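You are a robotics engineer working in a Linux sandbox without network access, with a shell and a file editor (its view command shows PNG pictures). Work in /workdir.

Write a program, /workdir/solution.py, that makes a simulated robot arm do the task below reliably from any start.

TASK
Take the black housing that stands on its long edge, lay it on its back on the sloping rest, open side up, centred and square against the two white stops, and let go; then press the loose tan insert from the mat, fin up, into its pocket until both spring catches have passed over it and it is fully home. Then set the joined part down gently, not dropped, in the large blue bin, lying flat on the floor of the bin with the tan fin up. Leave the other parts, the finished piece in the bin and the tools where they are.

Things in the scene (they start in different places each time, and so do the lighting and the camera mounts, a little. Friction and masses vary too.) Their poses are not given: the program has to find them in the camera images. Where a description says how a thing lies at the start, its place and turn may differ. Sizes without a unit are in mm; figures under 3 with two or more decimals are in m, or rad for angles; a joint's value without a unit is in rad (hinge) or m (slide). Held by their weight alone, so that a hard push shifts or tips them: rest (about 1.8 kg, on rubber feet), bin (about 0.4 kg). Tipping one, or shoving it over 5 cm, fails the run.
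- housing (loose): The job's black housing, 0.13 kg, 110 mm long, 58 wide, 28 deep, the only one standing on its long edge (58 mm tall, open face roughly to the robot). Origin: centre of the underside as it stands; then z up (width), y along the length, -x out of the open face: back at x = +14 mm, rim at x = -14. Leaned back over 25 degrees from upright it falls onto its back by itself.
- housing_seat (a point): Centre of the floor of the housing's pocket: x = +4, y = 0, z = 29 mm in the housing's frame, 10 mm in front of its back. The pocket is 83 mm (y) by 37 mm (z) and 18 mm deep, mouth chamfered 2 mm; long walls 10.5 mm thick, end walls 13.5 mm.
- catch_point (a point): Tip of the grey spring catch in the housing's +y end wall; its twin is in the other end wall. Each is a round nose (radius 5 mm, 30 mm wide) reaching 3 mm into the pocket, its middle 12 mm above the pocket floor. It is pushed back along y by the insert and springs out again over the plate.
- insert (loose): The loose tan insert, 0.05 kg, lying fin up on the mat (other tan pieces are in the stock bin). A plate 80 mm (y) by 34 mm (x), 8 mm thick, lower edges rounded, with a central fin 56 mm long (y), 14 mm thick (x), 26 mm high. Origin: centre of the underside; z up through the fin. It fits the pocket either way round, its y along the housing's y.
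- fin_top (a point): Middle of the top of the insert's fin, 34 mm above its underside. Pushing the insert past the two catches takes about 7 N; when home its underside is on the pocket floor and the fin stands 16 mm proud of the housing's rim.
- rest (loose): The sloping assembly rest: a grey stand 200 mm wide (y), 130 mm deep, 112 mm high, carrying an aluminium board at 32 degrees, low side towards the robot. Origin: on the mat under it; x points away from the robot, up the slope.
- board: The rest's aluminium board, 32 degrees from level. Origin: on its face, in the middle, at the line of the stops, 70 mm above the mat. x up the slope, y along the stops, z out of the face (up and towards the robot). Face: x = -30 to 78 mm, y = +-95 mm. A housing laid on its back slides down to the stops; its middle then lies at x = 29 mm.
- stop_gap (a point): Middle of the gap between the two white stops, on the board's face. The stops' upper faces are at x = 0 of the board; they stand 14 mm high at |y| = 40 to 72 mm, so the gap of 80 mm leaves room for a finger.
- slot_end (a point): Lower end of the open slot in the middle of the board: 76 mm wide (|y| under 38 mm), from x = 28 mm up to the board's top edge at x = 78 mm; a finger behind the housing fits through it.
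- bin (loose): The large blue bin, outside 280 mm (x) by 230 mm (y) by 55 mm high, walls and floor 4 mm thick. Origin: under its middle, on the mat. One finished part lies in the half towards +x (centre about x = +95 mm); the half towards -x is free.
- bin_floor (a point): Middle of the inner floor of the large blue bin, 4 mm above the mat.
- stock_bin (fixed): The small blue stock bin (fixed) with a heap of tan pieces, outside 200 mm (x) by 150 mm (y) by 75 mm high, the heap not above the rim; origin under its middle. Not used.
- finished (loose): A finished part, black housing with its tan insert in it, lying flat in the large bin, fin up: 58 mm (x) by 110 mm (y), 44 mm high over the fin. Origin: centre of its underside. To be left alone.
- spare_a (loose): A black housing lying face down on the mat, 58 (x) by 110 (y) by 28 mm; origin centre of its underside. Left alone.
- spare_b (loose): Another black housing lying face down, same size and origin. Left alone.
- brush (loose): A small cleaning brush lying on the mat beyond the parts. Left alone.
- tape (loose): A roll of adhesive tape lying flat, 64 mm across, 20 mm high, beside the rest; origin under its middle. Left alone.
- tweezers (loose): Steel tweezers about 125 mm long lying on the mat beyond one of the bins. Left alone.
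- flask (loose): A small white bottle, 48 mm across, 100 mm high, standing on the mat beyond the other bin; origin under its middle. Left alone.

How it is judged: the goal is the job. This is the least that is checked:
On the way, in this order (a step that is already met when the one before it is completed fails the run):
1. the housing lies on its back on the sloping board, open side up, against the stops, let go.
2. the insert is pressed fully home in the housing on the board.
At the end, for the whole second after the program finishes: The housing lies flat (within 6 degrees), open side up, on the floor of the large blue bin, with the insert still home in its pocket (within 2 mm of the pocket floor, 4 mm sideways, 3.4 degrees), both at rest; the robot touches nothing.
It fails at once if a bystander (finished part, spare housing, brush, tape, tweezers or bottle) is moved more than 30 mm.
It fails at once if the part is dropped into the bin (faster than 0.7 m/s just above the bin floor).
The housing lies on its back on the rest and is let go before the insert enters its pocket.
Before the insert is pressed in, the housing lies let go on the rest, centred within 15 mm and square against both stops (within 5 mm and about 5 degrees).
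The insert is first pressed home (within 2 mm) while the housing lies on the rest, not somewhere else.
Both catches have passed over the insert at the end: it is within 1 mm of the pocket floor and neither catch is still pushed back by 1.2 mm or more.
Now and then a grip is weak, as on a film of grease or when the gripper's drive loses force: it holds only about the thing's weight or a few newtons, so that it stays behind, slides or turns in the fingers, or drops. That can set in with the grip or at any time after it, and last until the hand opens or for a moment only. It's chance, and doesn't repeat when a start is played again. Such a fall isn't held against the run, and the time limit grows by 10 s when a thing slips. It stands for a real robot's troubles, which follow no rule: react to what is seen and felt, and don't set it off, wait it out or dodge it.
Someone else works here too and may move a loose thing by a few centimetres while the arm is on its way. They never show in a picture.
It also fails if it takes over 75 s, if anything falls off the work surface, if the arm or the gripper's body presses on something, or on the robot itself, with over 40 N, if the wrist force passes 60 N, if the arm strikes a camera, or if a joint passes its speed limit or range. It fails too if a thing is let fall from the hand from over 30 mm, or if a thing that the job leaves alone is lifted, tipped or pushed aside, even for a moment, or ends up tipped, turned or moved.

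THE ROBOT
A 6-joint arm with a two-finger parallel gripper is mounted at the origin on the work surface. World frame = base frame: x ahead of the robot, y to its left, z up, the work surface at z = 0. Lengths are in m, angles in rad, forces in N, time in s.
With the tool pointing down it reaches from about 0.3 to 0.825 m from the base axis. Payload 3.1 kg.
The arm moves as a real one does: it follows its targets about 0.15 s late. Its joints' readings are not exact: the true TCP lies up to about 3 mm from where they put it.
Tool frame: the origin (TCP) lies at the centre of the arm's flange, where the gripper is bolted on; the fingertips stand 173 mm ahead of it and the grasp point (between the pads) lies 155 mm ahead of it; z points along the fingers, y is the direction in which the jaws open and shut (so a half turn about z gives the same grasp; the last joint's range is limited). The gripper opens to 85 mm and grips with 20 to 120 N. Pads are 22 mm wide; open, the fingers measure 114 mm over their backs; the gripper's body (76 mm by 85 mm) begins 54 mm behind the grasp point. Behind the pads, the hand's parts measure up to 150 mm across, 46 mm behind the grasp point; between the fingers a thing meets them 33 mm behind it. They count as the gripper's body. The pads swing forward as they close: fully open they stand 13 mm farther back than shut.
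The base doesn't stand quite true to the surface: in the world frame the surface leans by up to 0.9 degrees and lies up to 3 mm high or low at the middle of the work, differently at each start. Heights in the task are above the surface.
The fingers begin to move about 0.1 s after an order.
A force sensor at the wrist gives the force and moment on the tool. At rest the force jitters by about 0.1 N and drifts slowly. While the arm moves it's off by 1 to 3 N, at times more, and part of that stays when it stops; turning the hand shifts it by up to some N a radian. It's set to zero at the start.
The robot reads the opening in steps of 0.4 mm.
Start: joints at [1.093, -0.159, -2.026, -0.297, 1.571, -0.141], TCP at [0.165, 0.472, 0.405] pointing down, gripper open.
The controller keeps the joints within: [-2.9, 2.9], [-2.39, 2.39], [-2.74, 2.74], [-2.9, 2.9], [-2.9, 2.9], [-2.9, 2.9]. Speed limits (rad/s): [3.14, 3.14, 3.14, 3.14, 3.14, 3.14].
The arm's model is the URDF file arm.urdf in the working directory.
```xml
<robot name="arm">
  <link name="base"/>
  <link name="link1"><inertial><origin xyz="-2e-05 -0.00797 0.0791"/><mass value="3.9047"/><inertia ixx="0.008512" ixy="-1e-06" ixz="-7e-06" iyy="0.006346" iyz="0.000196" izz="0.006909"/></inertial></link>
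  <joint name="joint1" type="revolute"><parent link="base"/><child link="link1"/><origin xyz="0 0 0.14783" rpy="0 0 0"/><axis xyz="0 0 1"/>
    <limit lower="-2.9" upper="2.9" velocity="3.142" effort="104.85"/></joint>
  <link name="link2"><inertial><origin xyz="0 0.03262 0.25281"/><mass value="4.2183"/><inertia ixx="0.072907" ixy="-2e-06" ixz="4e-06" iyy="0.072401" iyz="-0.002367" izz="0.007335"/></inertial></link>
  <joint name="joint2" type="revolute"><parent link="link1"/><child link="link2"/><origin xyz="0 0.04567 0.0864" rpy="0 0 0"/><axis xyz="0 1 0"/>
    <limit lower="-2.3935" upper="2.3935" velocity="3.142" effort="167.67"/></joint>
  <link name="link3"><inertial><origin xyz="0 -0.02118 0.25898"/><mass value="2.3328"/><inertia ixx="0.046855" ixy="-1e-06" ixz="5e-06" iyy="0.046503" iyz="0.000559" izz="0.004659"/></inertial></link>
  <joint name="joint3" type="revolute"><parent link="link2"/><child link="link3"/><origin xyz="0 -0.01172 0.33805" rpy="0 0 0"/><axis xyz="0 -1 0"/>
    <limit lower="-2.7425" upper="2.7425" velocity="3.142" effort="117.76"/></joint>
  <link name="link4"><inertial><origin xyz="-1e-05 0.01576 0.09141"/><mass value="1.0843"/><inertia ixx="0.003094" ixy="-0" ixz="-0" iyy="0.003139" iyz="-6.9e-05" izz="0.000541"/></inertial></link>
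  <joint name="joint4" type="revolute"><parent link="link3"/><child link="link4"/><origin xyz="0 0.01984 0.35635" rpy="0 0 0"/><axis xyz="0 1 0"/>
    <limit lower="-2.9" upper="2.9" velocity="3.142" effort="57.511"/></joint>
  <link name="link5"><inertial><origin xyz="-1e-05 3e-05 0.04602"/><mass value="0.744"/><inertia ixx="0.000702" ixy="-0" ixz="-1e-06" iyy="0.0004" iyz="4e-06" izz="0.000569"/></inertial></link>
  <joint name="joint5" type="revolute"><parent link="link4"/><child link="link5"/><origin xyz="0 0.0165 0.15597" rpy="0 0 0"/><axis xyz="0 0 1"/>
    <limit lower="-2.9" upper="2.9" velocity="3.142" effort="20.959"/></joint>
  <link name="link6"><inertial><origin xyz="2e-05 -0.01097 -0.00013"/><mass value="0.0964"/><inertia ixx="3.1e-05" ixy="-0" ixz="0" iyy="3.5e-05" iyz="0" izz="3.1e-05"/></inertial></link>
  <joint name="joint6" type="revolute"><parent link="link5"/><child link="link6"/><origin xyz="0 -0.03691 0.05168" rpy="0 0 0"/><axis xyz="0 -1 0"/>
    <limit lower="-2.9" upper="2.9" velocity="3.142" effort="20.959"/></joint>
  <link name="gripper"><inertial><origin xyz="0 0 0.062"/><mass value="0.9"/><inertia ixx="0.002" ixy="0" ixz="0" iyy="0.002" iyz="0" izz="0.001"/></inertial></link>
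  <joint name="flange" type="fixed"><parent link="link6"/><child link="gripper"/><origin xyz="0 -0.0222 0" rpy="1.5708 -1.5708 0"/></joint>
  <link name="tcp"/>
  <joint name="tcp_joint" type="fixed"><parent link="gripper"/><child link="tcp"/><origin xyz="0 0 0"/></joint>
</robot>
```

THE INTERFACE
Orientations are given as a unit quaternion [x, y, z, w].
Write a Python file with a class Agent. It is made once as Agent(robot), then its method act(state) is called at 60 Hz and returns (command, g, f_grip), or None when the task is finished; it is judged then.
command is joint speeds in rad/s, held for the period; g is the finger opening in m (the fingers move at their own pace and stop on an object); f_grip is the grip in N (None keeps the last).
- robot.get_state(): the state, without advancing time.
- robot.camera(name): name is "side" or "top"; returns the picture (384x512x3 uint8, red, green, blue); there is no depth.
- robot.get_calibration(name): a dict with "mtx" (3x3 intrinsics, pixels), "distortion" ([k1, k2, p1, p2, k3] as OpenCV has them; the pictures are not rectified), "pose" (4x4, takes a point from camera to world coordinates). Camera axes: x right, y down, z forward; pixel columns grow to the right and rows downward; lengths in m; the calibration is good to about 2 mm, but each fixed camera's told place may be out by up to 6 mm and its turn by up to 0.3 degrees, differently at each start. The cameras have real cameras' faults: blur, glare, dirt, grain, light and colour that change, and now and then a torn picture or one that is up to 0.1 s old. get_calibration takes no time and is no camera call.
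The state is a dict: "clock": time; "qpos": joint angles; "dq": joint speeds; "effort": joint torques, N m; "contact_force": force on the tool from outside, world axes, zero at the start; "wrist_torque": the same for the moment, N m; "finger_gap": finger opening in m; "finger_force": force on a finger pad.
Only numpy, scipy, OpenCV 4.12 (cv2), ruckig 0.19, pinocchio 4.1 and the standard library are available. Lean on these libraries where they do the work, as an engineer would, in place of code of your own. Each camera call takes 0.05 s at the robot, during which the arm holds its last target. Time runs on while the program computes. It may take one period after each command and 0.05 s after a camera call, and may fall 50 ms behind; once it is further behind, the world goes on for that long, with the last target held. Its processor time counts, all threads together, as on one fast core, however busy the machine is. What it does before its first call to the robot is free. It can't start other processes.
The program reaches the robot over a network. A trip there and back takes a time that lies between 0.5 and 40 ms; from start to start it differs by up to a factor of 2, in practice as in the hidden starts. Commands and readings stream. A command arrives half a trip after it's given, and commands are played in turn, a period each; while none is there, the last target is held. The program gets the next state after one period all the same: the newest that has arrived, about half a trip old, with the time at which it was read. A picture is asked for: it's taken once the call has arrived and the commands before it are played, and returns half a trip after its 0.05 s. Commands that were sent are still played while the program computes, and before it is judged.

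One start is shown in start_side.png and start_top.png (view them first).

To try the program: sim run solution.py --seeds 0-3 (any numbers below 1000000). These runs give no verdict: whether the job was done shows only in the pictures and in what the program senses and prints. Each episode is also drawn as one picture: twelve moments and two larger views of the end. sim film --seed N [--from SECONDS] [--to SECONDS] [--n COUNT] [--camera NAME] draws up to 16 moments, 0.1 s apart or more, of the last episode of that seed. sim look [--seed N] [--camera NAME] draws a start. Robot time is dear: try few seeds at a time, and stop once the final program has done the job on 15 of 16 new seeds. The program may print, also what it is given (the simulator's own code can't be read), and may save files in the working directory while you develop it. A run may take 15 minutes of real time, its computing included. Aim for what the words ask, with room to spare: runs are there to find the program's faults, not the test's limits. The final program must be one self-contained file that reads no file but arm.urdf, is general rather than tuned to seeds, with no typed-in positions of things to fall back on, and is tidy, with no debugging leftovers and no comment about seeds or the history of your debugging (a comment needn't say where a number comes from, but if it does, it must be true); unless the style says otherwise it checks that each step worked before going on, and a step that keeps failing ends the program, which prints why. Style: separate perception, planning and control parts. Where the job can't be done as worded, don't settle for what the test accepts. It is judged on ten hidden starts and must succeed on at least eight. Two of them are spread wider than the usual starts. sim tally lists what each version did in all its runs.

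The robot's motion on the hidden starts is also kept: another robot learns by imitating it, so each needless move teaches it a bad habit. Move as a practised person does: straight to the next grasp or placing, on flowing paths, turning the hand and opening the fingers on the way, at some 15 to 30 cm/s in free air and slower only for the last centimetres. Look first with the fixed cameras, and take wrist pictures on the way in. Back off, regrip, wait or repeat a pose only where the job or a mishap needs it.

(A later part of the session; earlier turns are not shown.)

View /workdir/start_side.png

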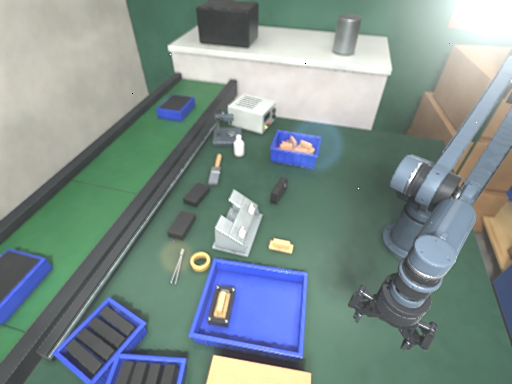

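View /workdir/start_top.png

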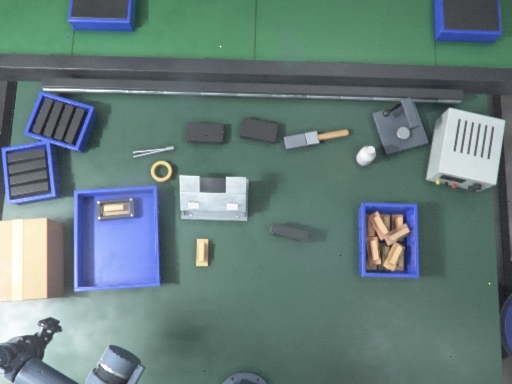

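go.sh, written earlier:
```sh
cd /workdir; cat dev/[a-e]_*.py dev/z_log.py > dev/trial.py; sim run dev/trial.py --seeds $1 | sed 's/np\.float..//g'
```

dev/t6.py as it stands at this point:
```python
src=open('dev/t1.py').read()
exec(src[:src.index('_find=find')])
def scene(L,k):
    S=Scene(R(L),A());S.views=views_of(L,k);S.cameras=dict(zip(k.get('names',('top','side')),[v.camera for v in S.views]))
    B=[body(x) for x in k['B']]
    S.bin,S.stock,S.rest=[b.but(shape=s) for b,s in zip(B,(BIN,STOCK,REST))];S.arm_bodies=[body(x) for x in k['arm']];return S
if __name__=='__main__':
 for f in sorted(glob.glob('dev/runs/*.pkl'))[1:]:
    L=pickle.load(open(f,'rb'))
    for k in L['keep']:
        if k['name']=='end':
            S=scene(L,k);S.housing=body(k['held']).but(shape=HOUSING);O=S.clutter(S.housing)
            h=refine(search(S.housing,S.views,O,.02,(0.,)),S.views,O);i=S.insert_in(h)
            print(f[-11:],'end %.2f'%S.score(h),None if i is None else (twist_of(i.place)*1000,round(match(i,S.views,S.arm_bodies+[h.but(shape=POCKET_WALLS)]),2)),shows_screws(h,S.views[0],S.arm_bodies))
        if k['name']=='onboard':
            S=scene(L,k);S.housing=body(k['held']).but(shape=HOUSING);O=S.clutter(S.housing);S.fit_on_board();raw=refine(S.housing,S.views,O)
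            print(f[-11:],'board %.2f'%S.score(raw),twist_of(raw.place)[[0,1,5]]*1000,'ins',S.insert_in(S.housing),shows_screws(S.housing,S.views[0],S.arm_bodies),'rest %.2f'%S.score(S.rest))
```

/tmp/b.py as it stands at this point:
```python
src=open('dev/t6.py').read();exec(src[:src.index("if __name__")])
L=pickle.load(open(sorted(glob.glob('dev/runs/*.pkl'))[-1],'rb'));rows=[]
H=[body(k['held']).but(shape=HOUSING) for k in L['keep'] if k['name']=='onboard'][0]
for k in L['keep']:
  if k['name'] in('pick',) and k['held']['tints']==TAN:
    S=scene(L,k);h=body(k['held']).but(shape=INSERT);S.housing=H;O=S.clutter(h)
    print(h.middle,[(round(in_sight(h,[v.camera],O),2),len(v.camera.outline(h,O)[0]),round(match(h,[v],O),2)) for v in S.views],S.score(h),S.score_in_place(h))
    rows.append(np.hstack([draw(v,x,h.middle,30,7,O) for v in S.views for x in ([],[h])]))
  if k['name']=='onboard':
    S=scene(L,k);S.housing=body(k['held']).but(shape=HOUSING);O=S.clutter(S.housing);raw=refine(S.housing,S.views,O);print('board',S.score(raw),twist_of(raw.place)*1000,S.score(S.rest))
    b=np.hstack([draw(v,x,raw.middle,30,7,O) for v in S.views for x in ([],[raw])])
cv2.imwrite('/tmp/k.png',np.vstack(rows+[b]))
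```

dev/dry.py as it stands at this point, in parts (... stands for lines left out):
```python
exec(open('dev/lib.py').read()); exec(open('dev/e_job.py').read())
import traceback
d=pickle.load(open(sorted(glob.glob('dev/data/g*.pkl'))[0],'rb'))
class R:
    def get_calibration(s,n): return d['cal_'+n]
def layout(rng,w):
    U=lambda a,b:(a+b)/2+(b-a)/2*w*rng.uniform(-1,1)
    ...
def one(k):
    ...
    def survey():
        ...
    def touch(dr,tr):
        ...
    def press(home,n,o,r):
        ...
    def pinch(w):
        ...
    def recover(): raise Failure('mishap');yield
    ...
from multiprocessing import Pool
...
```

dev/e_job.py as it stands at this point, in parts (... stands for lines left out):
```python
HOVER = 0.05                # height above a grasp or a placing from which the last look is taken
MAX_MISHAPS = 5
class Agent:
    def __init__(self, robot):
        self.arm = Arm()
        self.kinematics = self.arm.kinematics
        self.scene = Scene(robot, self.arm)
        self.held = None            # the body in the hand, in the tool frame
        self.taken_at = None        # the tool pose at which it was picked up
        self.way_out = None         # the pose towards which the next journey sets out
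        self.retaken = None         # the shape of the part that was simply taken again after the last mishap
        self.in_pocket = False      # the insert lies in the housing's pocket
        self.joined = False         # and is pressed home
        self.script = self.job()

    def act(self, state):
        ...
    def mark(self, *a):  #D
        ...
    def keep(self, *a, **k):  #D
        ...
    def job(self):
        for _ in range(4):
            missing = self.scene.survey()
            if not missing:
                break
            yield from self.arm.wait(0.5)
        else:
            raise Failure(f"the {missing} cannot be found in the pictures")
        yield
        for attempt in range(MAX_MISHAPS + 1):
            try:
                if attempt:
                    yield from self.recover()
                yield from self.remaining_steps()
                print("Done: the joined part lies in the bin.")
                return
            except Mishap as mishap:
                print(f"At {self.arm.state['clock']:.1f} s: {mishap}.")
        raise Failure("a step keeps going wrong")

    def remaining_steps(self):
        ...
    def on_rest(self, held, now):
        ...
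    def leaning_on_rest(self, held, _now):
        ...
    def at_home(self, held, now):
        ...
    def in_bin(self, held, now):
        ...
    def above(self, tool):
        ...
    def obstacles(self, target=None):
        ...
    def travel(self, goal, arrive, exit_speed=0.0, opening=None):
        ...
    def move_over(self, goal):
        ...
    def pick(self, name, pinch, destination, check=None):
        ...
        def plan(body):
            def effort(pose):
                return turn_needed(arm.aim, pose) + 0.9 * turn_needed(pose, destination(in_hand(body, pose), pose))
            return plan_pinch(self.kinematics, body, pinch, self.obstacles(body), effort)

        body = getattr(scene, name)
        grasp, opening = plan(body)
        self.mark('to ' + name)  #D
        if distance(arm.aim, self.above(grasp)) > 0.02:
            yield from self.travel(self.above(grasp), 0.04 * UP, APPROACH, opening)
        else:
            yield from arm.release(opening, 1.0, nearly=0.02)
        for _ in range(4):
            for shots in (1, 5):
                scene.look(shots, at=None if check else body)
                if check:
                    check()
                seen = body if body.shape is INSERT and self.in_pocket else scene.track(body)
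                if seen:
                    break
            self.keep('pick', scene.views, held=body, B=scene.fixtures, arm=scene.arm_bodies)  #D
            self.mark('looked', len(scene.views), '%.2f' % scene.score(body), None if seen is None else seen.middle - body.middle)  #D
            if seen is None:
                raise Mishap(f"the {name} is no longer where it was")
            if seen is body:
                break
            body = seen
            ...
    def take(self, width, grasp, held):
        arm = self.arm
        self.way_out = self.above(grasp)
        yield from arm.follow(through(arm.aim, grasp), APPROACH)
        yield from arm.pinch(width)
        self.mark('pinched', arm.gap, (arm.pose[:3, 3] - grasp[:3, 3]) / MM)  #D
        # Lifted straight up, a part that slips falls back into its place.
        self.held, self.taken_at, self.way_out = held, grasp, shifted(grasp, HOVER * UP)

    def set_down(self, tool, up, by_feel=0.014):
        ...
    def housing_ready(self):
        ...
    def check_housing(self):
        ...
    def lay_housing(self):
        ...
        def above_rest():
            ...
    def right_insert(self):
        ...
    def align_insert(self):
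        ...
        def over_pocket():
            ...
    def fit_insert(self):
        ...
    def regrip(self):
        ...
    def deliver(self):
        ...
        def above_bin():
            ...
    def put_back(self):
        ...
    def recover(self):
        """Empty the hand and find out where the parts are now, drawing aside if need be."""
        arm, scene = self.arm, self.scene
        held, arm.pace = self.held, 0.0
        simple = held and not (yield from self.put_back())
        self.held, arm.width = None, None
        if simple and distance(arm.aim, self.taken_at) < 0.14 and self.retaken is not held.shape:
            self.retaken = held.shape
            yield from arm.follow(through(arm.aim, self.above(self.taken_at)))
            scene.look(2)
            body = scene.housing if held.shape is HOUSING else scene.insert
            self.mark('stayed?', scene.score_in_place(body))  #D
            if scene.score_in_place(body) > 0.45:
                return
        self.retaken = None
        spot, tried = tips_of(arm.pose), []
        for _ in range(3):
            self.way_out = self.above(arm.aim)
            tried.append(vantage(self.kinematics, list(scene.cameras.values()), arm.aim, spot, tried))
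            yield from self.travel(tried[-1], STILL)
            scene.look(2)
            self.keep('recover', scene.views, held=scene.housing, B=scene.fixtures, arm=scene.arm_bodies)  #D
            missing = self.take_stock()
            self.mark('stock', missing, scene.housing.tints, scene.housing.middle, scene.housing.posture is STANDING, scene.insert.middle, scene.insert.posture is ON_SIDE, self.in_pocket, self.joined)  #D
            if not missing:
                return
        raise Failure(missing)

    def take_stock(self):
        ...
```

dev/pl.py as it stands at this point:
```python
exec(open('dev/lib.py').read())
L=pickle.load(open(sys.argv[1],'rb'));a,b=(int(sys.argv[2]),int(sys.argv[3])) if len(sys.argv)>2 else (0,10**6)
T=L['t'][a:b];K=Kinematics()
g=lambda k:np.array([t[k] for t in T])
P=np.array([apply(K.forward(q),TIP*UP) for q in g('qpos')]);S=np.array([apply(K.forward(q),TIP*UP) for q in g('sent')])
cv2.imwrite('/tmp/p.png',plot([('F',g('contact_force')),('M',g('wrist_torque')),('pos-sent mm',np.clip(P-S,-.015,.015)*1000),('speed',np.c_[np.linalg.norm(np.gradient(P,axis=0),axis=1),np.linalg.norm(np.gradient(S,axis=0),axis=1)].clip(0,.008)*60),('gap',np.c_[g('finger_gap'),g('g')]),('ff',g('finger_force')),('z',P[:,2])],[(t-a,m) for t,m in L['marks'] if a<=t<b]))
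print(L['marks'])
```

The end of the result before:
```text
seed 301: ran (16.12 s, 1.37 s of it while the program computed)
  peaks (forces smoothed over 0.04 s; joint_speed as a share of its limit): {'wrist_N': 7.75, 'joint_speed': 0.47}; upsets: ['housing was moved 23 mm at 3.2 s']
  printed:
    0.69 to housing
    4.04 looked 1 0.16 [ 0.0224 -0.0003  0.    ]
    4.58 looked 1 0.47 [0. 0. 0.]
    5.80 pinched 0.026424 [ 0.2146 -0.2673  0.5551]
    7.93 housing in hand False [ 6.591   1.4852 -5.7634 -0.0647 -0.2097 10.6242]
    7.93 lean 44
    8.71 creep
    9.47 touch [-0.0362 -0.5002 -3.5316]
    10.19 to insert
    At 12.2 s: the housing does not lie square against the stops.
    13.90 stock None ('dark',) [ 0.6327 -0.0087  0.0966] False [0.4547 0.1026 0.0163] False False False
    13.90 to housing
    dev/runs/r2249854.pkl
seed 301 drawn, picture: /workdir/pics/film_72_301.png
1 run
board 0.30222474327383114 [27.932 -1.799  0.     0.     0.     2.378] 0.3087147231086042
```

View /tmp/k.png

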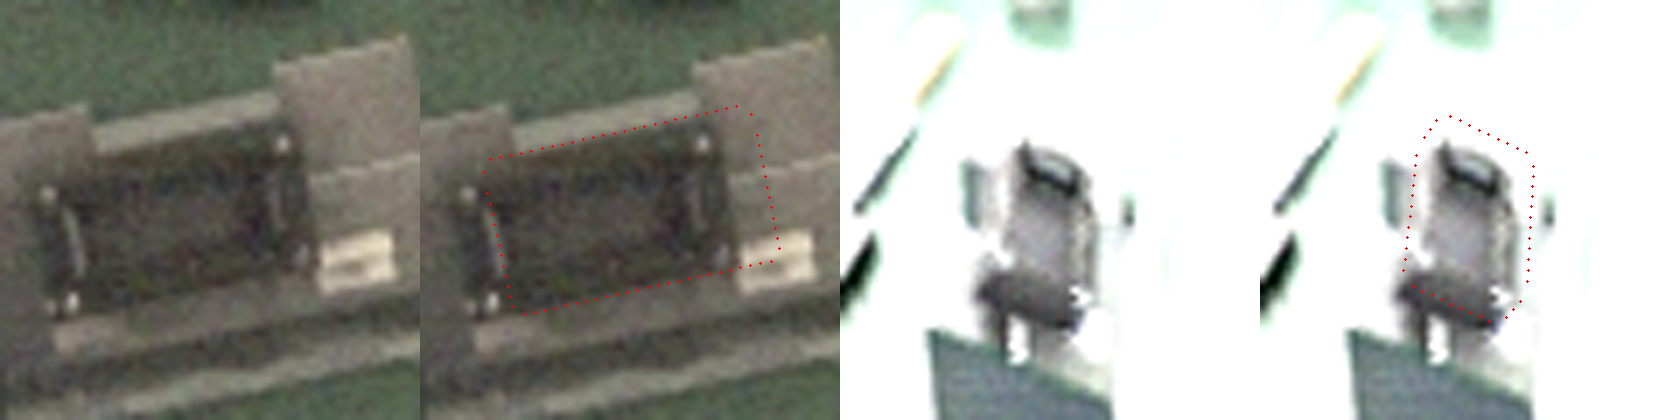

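```bash
cd /workdir; cat > /tmp/b.py <<'E'
src=open('dev/t1.py').read();exec(src[:src.index('_find=find')])
src=open('dev/t6.py').read();exec(src[src.index('def scene'):src.index("if __name__")])
L=pickle.load(open('dev/runs/r2249854.pkl','rb'));rows=[]
d=dict(L)
for n in ('top','side'): d[n]=[p for t,m,p in d['pics'][:6] if m==n]
d['state']=d['t'][0];S0=Scene(R(d),A());S0.survey();print(S0.housing.middle,heading(S0.housing.footing)/DEG,S0.insert.middle,[[round(match(b,[v],[]),2) for v in S0.views] for b in S0.fixtures+[S0.housing,S0.insert]],[twist_of(inv(v.camera.told)@v.camera.pose)*1000 for v in S0.views],S0.table[2]*1000)
t=[draw(v,[b],b.middle,r,s) for b,r,s in((S0.housing,30,6),(S0.rest,45,4)) for v in S0.views]+[draw(S0.views[1],[S0.insert],S0.insert.middle,30,6)]
for k in L['keep']:
    S=scene(L,k);h=body(k['held']);print(k['name'],h.middle,[v.mat for v in S.views])
    for v in S.views: t.append(draw(v,[h],h.middle,30,6,S.arm_bodies))
while len(t)%5:t.append(t[0]*0)
cv2.imwrite('/tmp/k.png',np.vstack([np.hstack(t[i:i+5]) for i in range(0,len(t),5)]))
E
python /tmp/b.py
```

View /tmp/k.png

```text
[ 0.429 -0.27   0.028] -26.216464553519 [0.455 0.103 0.016] [[0.83, 0.79], [0.75, 0.79], [0.64, -0.08], [0.38, 0.57], [0.75, 0.34]] [array([-2.407,  0.927, -1.43 , -0.987, -3.158, -0.885]), array([-0.603, -2.001,  1.678,  2.195,  0.411,  0.478])] [  0.973   0.658 999.999  -0.711]
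pick [ 0.429 -0.27   0.028] [array([214.439, 255.839, 236.668], dtype=float32)]
pick [ 0.452 -0.27   0.028] [array([218.159, 256.497, 239.124], dtype=float32)]
inhand [ 0.634 -0.015  0.151] [array([ 91.831, 100.836,  89.111], dtype=float32), array([219.517, 258.   , 244.16 ], dtype=float32)]
onboard [ 0.636 -0.022  0.097] [array([ 94.057, 104.24 ,  89.935], dtype=float32), array([216.734, 253.506, 239.99 ], dtype=float32)]
recover [ 0.633 -0.009  0.097] [array([ 90.753, 100.553,  86.672], dtype=float32), array([223.63 , 257.665, 243.077], dtype=float32)]
```

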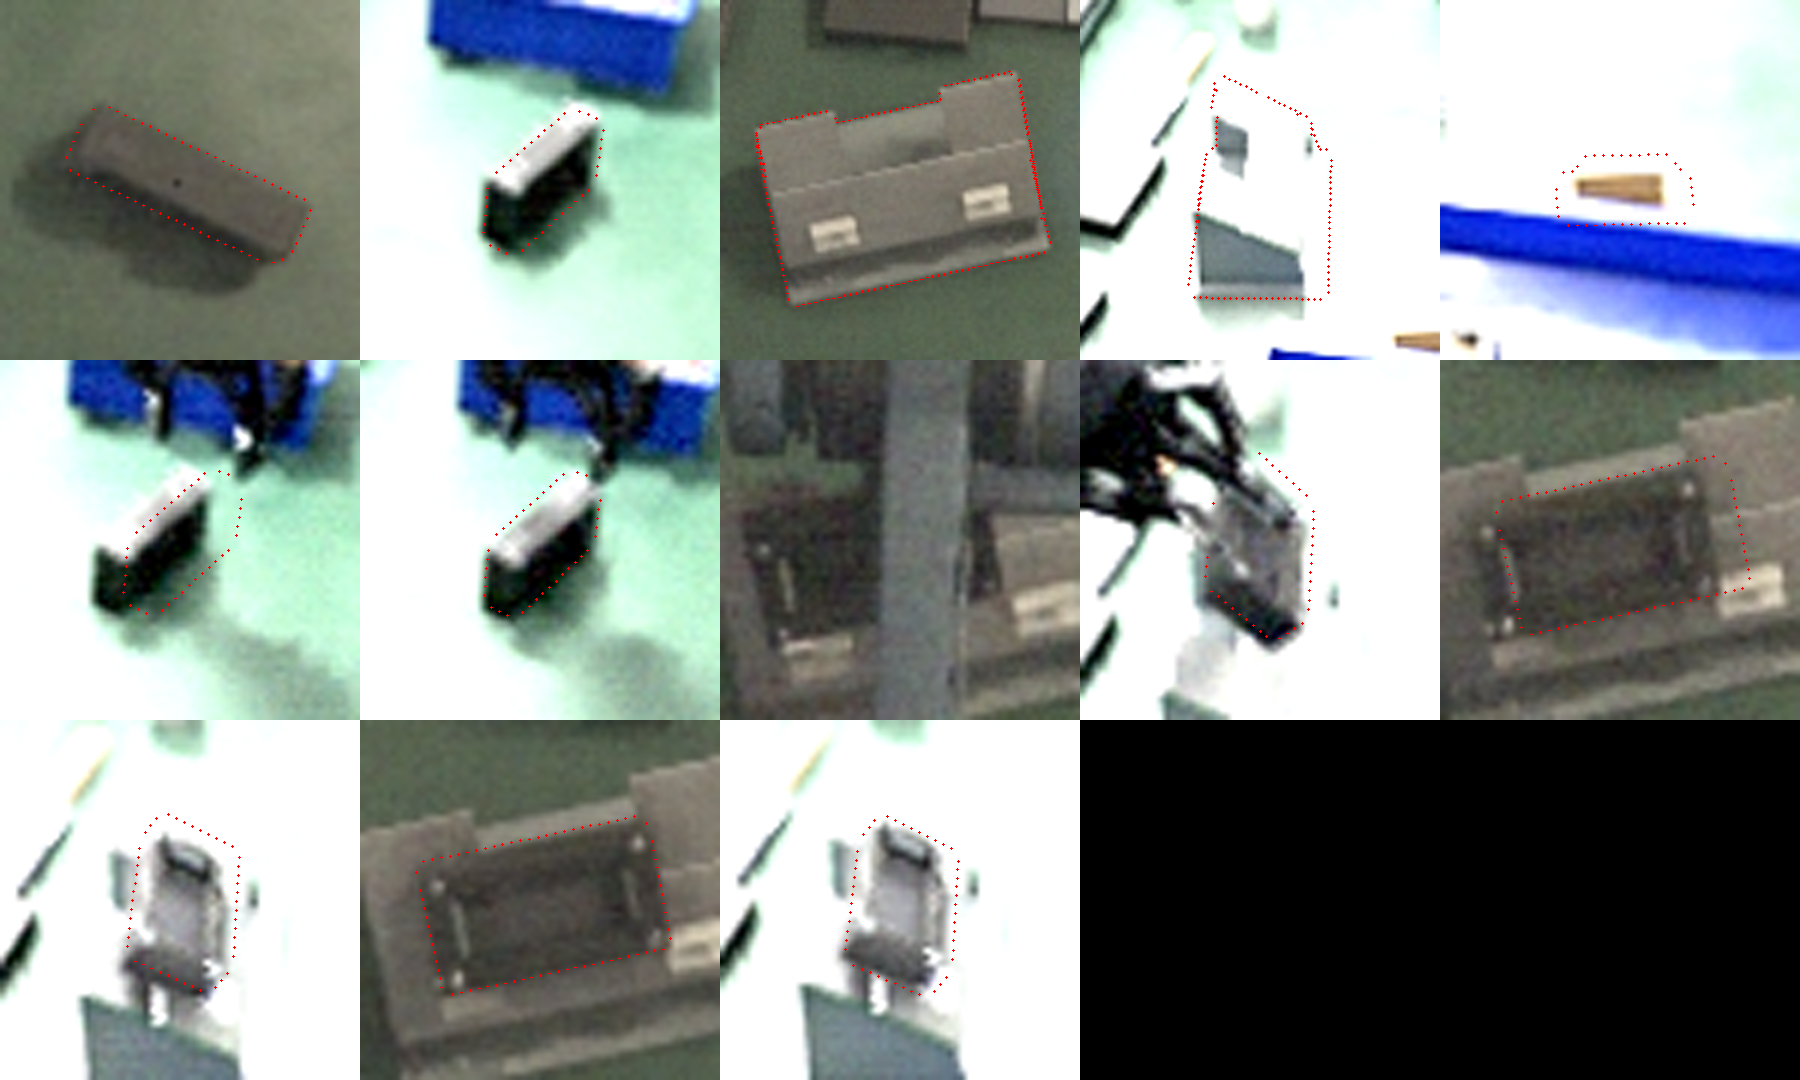

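```bash
cd /workdir; python - <<'E'
def rep(a,b):
    global s
    assert s.count(a)==1,a
    s=s.replace(a,b)
p='dev/e_job.py';s=open(p).read()
rep("""        self.in_pocket = False      #""","""        self.just_found = False     # the parts were found after a mishap and have not been touched since
        self.in_pocket = False      #""")
rep("""                if seen:
                    break
""","""                if seen or self.just_found:
                    break
""")
rep("""            if seen is None:
                raise Mishap(f"the {name} is no longer where it was")
            if seen is body:
                break
""","""            if seen is None and not self.just_found:
                raise Mishap(f"the {name} is not seen where it was")
            if seen in (None, body):
                break
""")
rep("""        self.way_out = self.above(grasp)
        yield from arm.follow(through(arm.aim, grasp), APPROACH)""","""        self.way_out, self.just_found = self.above(grasp), False
        yield from arm.follow(through(arm.aim, grasp), APPROACH)""")
rep("""            if not missing:
                return
        raise Failure(missing)""","""            if not missing:
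                self.just_found = True
                return
        raise Failure(missing)""")
open(p,'w').write(s)
E
bash dev/go.sh 301; cat > /tmp/b.py <<'E'
src=open('dev/t6.py').read();exec(src[:src.index("if __name__")])
L=pickle.load(open(sorted(glob.glob('dev/runs/*.pkl'))[-1],'rb'));rows=[]
for k in L['keep']:
  if k['name'] in('pick','insert') and k['held']['tints']==TAN:
    S=scene(L,k) if k['name']=='pick' else scene(L,dict(k,B=k['B'][:3]));h=body(k['held']).but(shape=INSERT);O=S.clutter(h)
    print(k['name'],h.middle,[(round(in_sight(h,[v.camera],O),2),len(v.camera.outline(h,O)[0]),round(match(h,[v],O),2)) for v in S.views],S.score(h),S.score_in_place(h))
    rows.append(np.hstack([draw(v,x,h.middle,30,6,O) for v in S.views for x in ([],[h])]))
cv2.imwrite('/tmp/k.png',np.vstack(rows))
E
python /tmp/b.py
```

View /tmp/k.png

```text
seed 301: ran (34.83 s, 2.86 s of it while the program computed)
  peaks (forces smoothed over 0.04 s; joint_speed as a share of its limit): {'wrist_N': 17.8, 'joint_speed': 0.47}; upsets: ['housing was moved 23 mm at 3.4 s']
  printed:
    0.87 to housing
    4.22 looked 1 0.15 [0.022  0.0022 0.    ]
    4.76 looked 1 0.54 [0. 0. 0.]
    5.97 pinched 0.026424 [ 0.215  -0.2545  0.526 ]
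    8.11 housing in hand False [ 5.4372  0.8561 -4.5331 -0.6803  1.3846 12.3589]
    8.11 lean 44
    8.90 creep
    9.68 touch [ 0.0251 -0.7165 -3.6627]
    10.40 to insert
    12.38 on board [29.     11.7909] 0.47
    12.38 on board [29.     11.9122] 0.51
    12.38 looked 2 0.06 None
    At 12.4 s: the insert is not seen where it was.
    14.73 stock None ('dark',) [ 0.6332 -0.0107  0.0966] False [0.4548 0.1026 0.0163] False False False
    14.73 to insert
    At 16.9 s: the housing does not lie square against the stops.
    18.65 stock None ('dark',) [ 0.6331 -0.0106  0.0966] False [0.4549 0.1027 0.0163] False False False
    18.65 to insert
    20.72 on board [29.     11.8174] 0.47
    20.72 looked 2 0.04 None
    22.01 pinched 0.011744 [ 0.098  -0.0586  0.2647]
    24.06 insert in hand [ 5.1326  4.0707  5.1982  0.0611  0.6909 18.4255] [29.     11.7377]
    27.15 pressed ((-4.2), (2.9), array([-13.8783,  13.2004,  -0.    ])) [ 1.9963 -0.8215 -4.2221]
    28.88 pinched 0.056151 [-0.2252 -0.4587  0.4683]
    31.73 creep
    32.24 touch [-0.1239  0.3522  4.6529]
    Done: the joined part lies in the bin.
    dev/runs/r2251698.pkl
seed 301 drawn, picture: /workdir/pics/film_73_301.png
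1 run
pick [0.455 0.103 0.016] [(0.0, 0, 0.0), (0.43, 16, 0.06)] 0.062495702788943334 0.06810838835580009
pick [0.455 0.103 0.016] [(0.0, 0, 0.0), (0.48, 16, 0.04)] 0.03991393532071795 0.07148770644114567
insert [ 0.607 -0.015  0.14 ] [(0.39, 26, 0.56), (0.78, 24, 0.39)] 0.5206746188077059 0.5681487029453494
```

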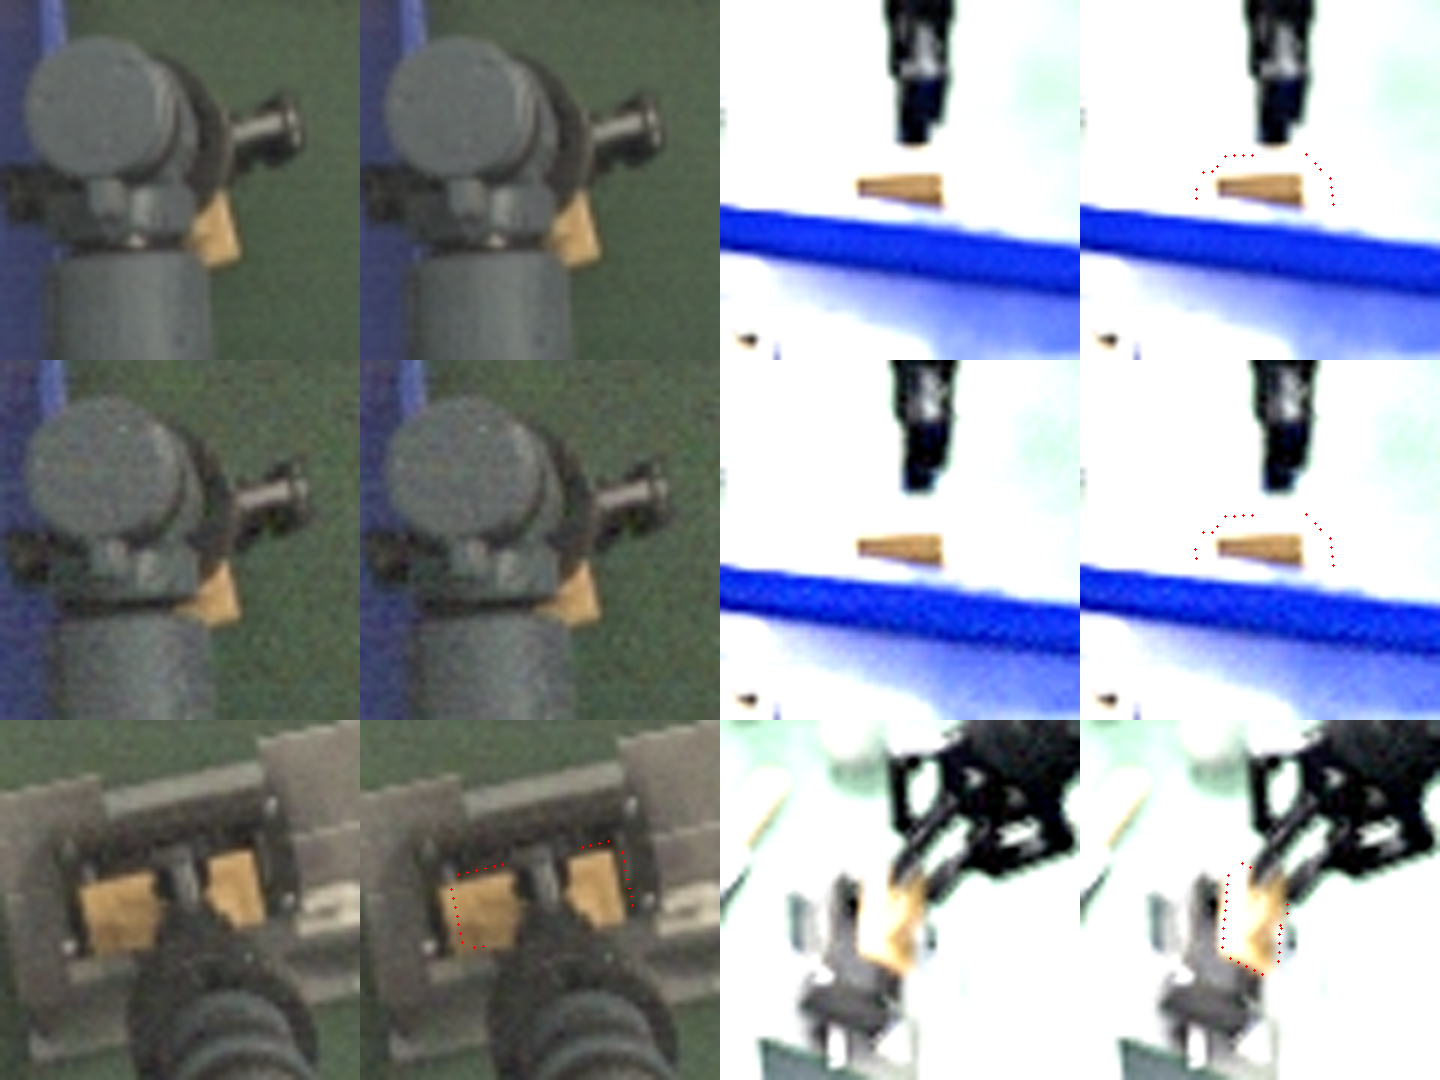

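```bash
cd /workdir; cat > /tmp/p.py <<'E'
src=open('dev/t6.py').read();exec(src[:src.index("if __name__")])
K=Kinematics();ims=[]
for f in sorted(glob.glob('dev/runs/*.pkl'))[1:]:
    L=pickle.load(open(f,'rb'));ks={}
    for k in L['keep']: ks.setdefault(k['name'],k)
    if 'inhand' in ks and 'onboard' in ks and sum(m[1]=='lean' for m in L['marks'])==1:
        k=ks['onboard'];S=scene(L,k);S.housing=body(k['held']).but(shape=HOUSING);S.fit_on_board();y=S.housing.place[1,3]
        k=ks['inhand'];S=scene(L,k);h=body(k['held']).but(shape=HOUSING,tints=ON_METAL);out=[]
        for fx in (.005,.01):
            fit=refine(h,S.views,S.arm_bodies,np.array([fx,.004,.004,.005,.005,.03]),(3,2,1.5,1.5));out+=[(fit.middle-h.middle)@S.board[:3,1]*1000]
        print(f[-11:],'%.1f'%(y*1000),np.array(out),[len(v.camera.outline(h,S.arm_bodies)[0]) for v in S.views],'%.2f'%match(fit,S.views,S.arm_bodies))
    M=dict((m,t) for t,m in L['marks'][::-1])
    if 'pressed' in M and 'insert in hand' in M and f>'dev/runs/r2231':
        T=L['t'][M['insert in hand']:M['pressed']];P=np.array([K.forward(np.array(t['qpos'])) for t in T]);n=-P[-1][:3,2]
        d=(tips_of(P)-tips_of(P[-1]))@n*1000;F=np.array([t['contact_force'] for t in T]);F=F-F[:3].mean(0)
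        im=np.full((260,460,3),255,np.uint8);cv2.line(im,(0,220),(460,220),(200,200,200));cv2.putText(im,f[-11:-4],(5,15),0,.5,(0,0,0))
        for Y,c in((F@n,(255,0,0)),(F@P[-1][:3,0],(0,0,255)),(F@P[-1][:3,1],(0,160,0))): cv2.polylines(im,[np.c_[430-d*12,220-Y*10].astype(np.int32)],False,c,1,cv2.LINE_AA)
        ims.append(im)
while len(ims)%4: ims.append(ims[0]*0)
cv2.imwrite('/tmp/p.png',np.vstack([np.hstack(ims[i:i+4]) for i in range(0,len(ims),4)]))
E
OMP_NUM_THREADS=1 python /tmp/p.py
```

View /tmp/p.png

```text
2212000.pkl 1.1 [3.957 4.262] [21, 44] 0.50
2212027.pkl 1.9 [4.641 5.099] [21, 35] 0.35
2212238.pkl -2.4 [-0.248 -0.338] [23, 39] 0.53
2212258.pkl -5.9 [-0.268 -0.634] [0, 37] 0.48
2217517.pkl 0.8 [1.724 1.51 ] [10, 46] 0.51
2223182.pkl 0.1 [2.754 4.85 ] [0, 36] 0.55
2223232.pkl -3.8 [1.58  3.394] [0, 36] 0.38
2223295.pkl -0.2 [0.343 0.384] [0, 42] 0.54
2223713.pkl -0.4 [-0.541 -0.518] [14, 42] 0.62
2223980.pkl 2.8 [2.571 3.673] [0, 41] 0.61
2224012.pkl 0.4 [5.473 9.261] [0, 36] 0.44
2227206.pkl 1.9 [4.292 6.955] [0, 38] 0.53
2230337.pkl 1.8 [4.252 6.535] [0, 38] 0.52
2231455.pkl 6.7 [2.657 4.042] [0, 37] 0.51
2232378.pkl 1.0 [1.853 1.862] [4, 45] 0.56
2234290.pkl 1.6 [4.174 6.516] [0, 38] 0.53
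2234990.pkl 3.0 [0.65  0.932] [0, 37] 0.55
2236543.pkl 5.9 [2.471 3.772] [0, 37] 0.45
2238121.pkl 1.4 [5.554 3.987] [0, 42] 0.67
2239819.pkl 4.4 [1.5   2.104] [0, 45] 0.71
2245951.pkl -3.5 [-3.107 -2.763] [0, 38] 0.52
2246879.pkl -1.3 [1.422 2.013] [0, 41] 0.50
2249854.pkl 14.0 [6.452 9.958] [0, 37] 0.76
2251698.pkl 11.8 [5.248 8.232] [0, 37] 0.76
```

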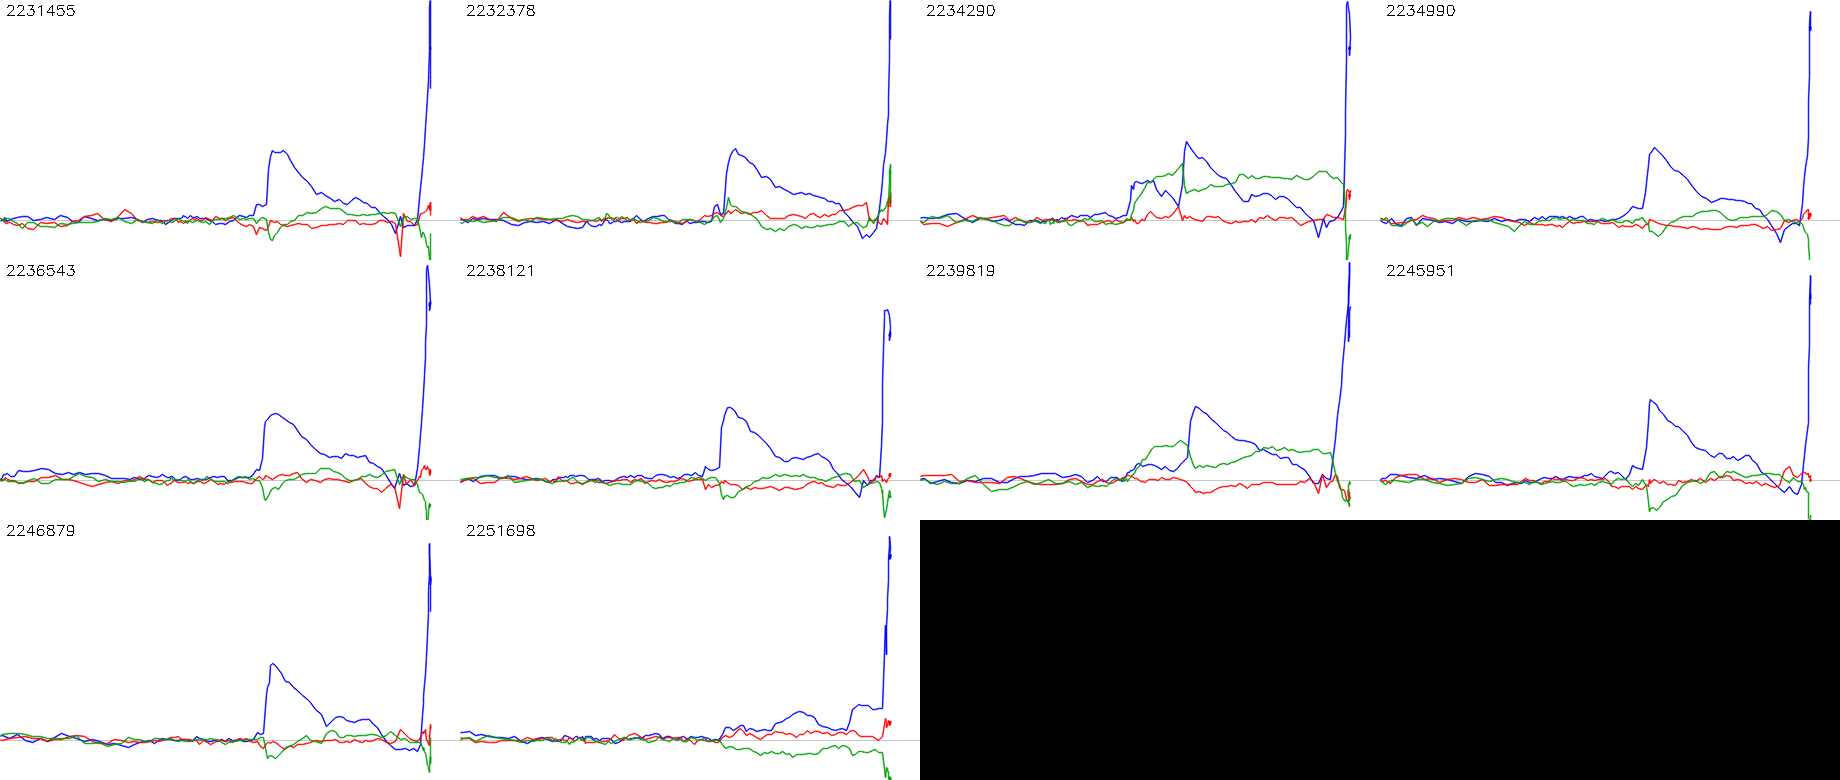

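```bash
cd /workdir; cat > /tmp/q.py <<'E'
exec(open('dev/lib.py').read())
K=Kinematics();L=pickle.load(open('dev/runs/r2251698.pkl','rb'));M=dict((m,t) for t,m in L['marks'][::-1])
T=L['t'][M['insert in hand']:M['pressed']+110];P=np.array([K.forward(np.array(t['qpos'])) for t in T]);e=M['pressed']-M['insert in hand'];E=P[e]
F0=np.mean([t['contact_force'] for t in T[:3]],0);M0=np.mean([t['wrist_torque'] for t in T[:3]],0)
for t,p in list(zip(T,P))[40::4]:
    f=t['contact_force']-F0;m=t['wrist_torque']-M0-np.cross(.195*p[:3,2],f)
    print('%.2f'%t['clock'],(tips_of(p)-tips_of(E))@E[:3,:3]*1000,f@E[:3,:3],m@E[:3,:3],'%.4f %.1f'%(t['finger_gap'],t['finger_force']))
k=[k for k in L['keep'] if k['name'] in('end','bin')]
cv2.imwrite('/tmp/k.png',np.vstack([np.hstack([draw(v,[],body(x['held']).middle,50,6) for v in (views_of(L,x)*2)[:2]]) for x in k]))
E
python /tmp/q.py
```

View /tmp/k.png

```text
25.15 [  1.868  -3.305 -26.305] [-0.119 -0.186 -0.292] [-0.041  0.009 -0.002] 0.0132 26.5
25.22 [  1.792  -3.202 -25.85 ] [ 0.163  0.285 -0.219] [ 0.051 -0.042  0.005] 0.0132 26.5
25.28 [  1.715  -3.065 -25.403] [-0.318  0.168 -0.353] [0.031 0.058 0.003] 0.0132 26.5
25.35 [  1.565  -2.683 -24.902] [-0.257  0.105 -0.353] [ 0.007  0.037 -0.001] 0.0132 26.5
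25.42 [  1.427  -2.574 -23.988] [-0.195 -0.344 -0.16 ] [-0.065  0.018 -0.004] 0.0132 26.5
25.48 [  1.303  -2.51  -22.936] [ 0.549 -0.122  0.303] [-0.033 -0.117 -0.006] 0.0132 26.5
25.55 [  1.177  -2.464 -21.824] [ 0.482  0.093 -0.076] [ 0.016 -0.095 -0.013] 0.0132 26.5
25.62 [  1.045  -2.432 -20.684] [ 0.284  0.093 -0.173] [ 0.02  -0.069 -0.009] 0.0132 26.5
25.68 [  0.925  -2.41  -19.53 ] [ 0.319 -0.002 -0.661] [-0.006 -0.069 -0.006] 0.0132 26.5
25.75 [  0.802  -2.398 -18.368] [ 0.204 -0.132 -0.36 ] [-0.037 -0.042 -0.006] 0.0132 26.5
25.82 [  0.682  -2.394 -17.2  ] [-0.125 -0.134 -0.323] [-0.029 -0.001 -0.011] 0.0132 26.5
25.88 [  0.564  -2.394 -16.026] [-0.002 -0.05  -0.22 ] [-0.012 -0.019 -0.012] 0.0132 26.5
25.95 [  0.405  -2.407 -14.859] [-0.002 -0.116  0.004] [-0.031 -0.016 -0.005] 0.0132 26.5
26.02 [  0.133  -2.492 -13.702] [ 0.441 -0.838 -1.203] [ 0.023 -0.099  0.014] 0.0132 26.6
26.08 [ -0.026  -2.672 -12.476] [ 1.109 -0.946 -1.444] [-0.001 -0.129 -0.014] 0.0132 26.7
26.15 [ -0.351  -2.621 -11.383] [ 0.412 -1.142 -1.064] [-0.072 -0.025 -0.012] 0.0132 26.8
26.22 [ -0.342  -2.611 -10.167] [ 0.555 -1.339 -0.945] [-0.092 -0.064 -0.004] 0.0132 26.9
26.28 [-0.009 -2.527 -8.949] [ 0.772 -1.116 -1.859] [ 0.022 -0.081 -0.006] 0.0132 27.2
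26.35 [ 0.213 -2.361 -7.812] [ 0.206 -1.411 -2.753] [ 0.024 -0.004 -0.003] 0.0132 27.8
26.42 [ 0.467 -2.252 -6.602] [ 0.641 -1.339 -2.499] [ 0.028 -0.107 -0.015] 0.0132 28.0
26.48 [ 0.84  -2.256 -5.249] [ 0.755 -0.845 -1.284] [-0.024 -0.089 -0.002] 0.0132 26.7
26.55 [ 1.099 -2.275 -3.952] [ 0.711 -0.582 -1.138] [ 0.049 -0.084 -0.015] 0.0132 26.6
26.62 [ 1.149 -2.137 -2.892] [ 0.803 -1.408 -3.267] [ 0.074 -0.112 -0.009] 0.0132 26.6
26.68 [ 0.984 -2.051 -1.787] [ 0.337 -1.277 -3.435] [ 0.05  -0.041 -0.026] 0.0132 26.6
26.75 [ 0.731 -2.08  -0.625] [ 0.319 -1.296 -3.133] [ 0.027 -0.036 -0.019] 0.0132 26.6
26.82 [ 0.63  -1.26  -0.211] [  1.48   -2.831 -13.143] [ 0.212  0.143 -0.018] 0.0121 71.9
26.88 [ 0.091 -0.217 -0.055] [  1.472  -4.018 -19.493] [ 0.25   0.329 -0.004] 0.0121 72.8
26.95 [0.004 0.003 0.   ] [  1.562  -3.895 -18.46 ] [0.241 0.302 0.024] 0.0121 72.7
27.02 [0.003 0.001 0.   ] [  1.703  -3.864 -18.196] [0.219 0.286 0.008] 0.0121 72.7
27.08 [0.001 0.    0.   ] [  1.704  -3.933 -18.451] [0.203 0.286 0.002] 0.0121 72.7
27.15 [0. 0. 0.] [  1.762  -3.823 -18.469] [0.227 0.288 0.011] 0.0121 72.7
27.22 [-0.001 -0.001  0.001] [  1.696  -3.842 -18.44 ] [0.221 0.308 0.003] 0.0121 72.7
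27.28 [ 0.148 -0.338  0.533] [-2.039  1.068 -0.936] [ 0.115  0.257 -0.009] 0.0158 0.0
27.35 [ 0.476 -1.03   1.155] [0.072 0.966 0.437] [0.159 0.021 0.002] 0.0198 0.2
27.42 [ 0.764 -1.579  1.587] [ 0.463 -0.339  0.129] [-0.033 -0.126 -0.016] 0.0198 0.2
27.48 [ 0.957 -1.7    1.453] [-0.076 -0.211  0.557] [-0.025 -0.017 -0.011] 0.0198 0.2
27.55 [ 1.493 -1.122 -0.643] [-0.562  0.215 -0.392] [ 0.039  0.057 -0.008] 0.0198 0.2
27.62 [ 1.953 -1.155 -2.382] [ 0.137  0.253 -0.522] [ 0.038 -0.042 -0.008] 0.0198 0.1
27.68 [ 1.833 -1.338 -3.518] [ 0.232  0.624 -0.541] [ 0.065 -0.061 -0.   ] 0.0213 0.0
27.75 [ 1.632 -1.511 -4.181] [ 0.131  0.563 -0.572] [ 0.039 -0.045 -0.012] 0.0308 0.0
27.82 [ 1.419 -1.775 -4.492] [ 0.096  0.222 -0.576] [-0.014 -0.034 -0.013] 0.0407 0.0
27.88 [ 1.234 -1.97  -4.673] [ 0.063  0.492 -0.468] [ 0.024 -0.036 -0.01 ] 0.0506 0.0
27.95 [ 1.089 -2.111 -4.782] [ 0.181  0.509 -0.61 ] [ 0.035 -0.045 -0.   ] 0.0606 0.0
28.02 [ 0.986 -2.212 -4.846] [ 0.053  0.314 -0.536] [-0.007 -0.023 -0.008] 0.0701 0.0
28.08 [ 0.94  -2.252 -4.844] [ 0.094  0.411 -0.502] [ 0.019 -0.033 -0.012] 0.0789 0.0
28.15 [ 0.944 -2.21  -4.853] [ 0.099  0.373 -1.194] [-0.003 -0.042 -0.003] 0.0848 0.0
28.22 [ 0.784 -3.507 -2.168] [ 0.797  0.09  -1.518] [-0.023 -0.155 -0.006] 0.0851 0.0
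28.28 [-0.613 -3.617  2.51 ] [ 0.671 -0.113 -1.17 ] [-0.08  -0.149 -0.005] 0.0851 0.0
28.35 [-1.125 -3.     8.51 ] [ 0.916  1.065 -0.74 ] [ 0.12  -0.185 -0.01 ] 0.0851 0.0
28.42 [-1.411 -3.006 14.879] [-0.238  0.973 -0.136] [ 0.12   0.033 -0.011] 0.0851 0.0
28.48 [-1.574 -2.773 19.915] [ 0.231  0.552 -0.508] [ 0.041 -0.056 -0.009] 0.0851 0.0
28.55 [-1.493 -2.17  22.901] [ 0.072  0.663 -0.293] [ 0.061 -0.009  0.002] 0.0851 0.0
28.62 [-1.306 -1.561 24.33 ] [-0.036  0.388 -0.559] [ 0.006  0.009 -0.002] 0.0837 0.0
28.68 [-1.07  -1.13  25.005] [ 0.049  0.065 -0.671] [-0.045 -0.005  0.002] 0.0749 0.0
28.75 [-0.872 -0.885 25.346] [ 1.608 -0.687 -3.882] [ 0.365 -0.177  0.008] 0.0657 1.7
28.82 [-0.942 -0.735 25.111] [  1.524  -3.298 -17.552] [ 0.374 -0.057  0.029] 0.0562 71.5
28.88 [-0.959 -0.035 25.036] [ 0.145 -1.074 -4.616] [0.209 0.042 0.018] 0.0562 76.3
28.95 [-0.945 -0.038 25.048] [-0.643 -0.607 -5.763] [0.193 0.046 0.015] 0.0562 76.7
```

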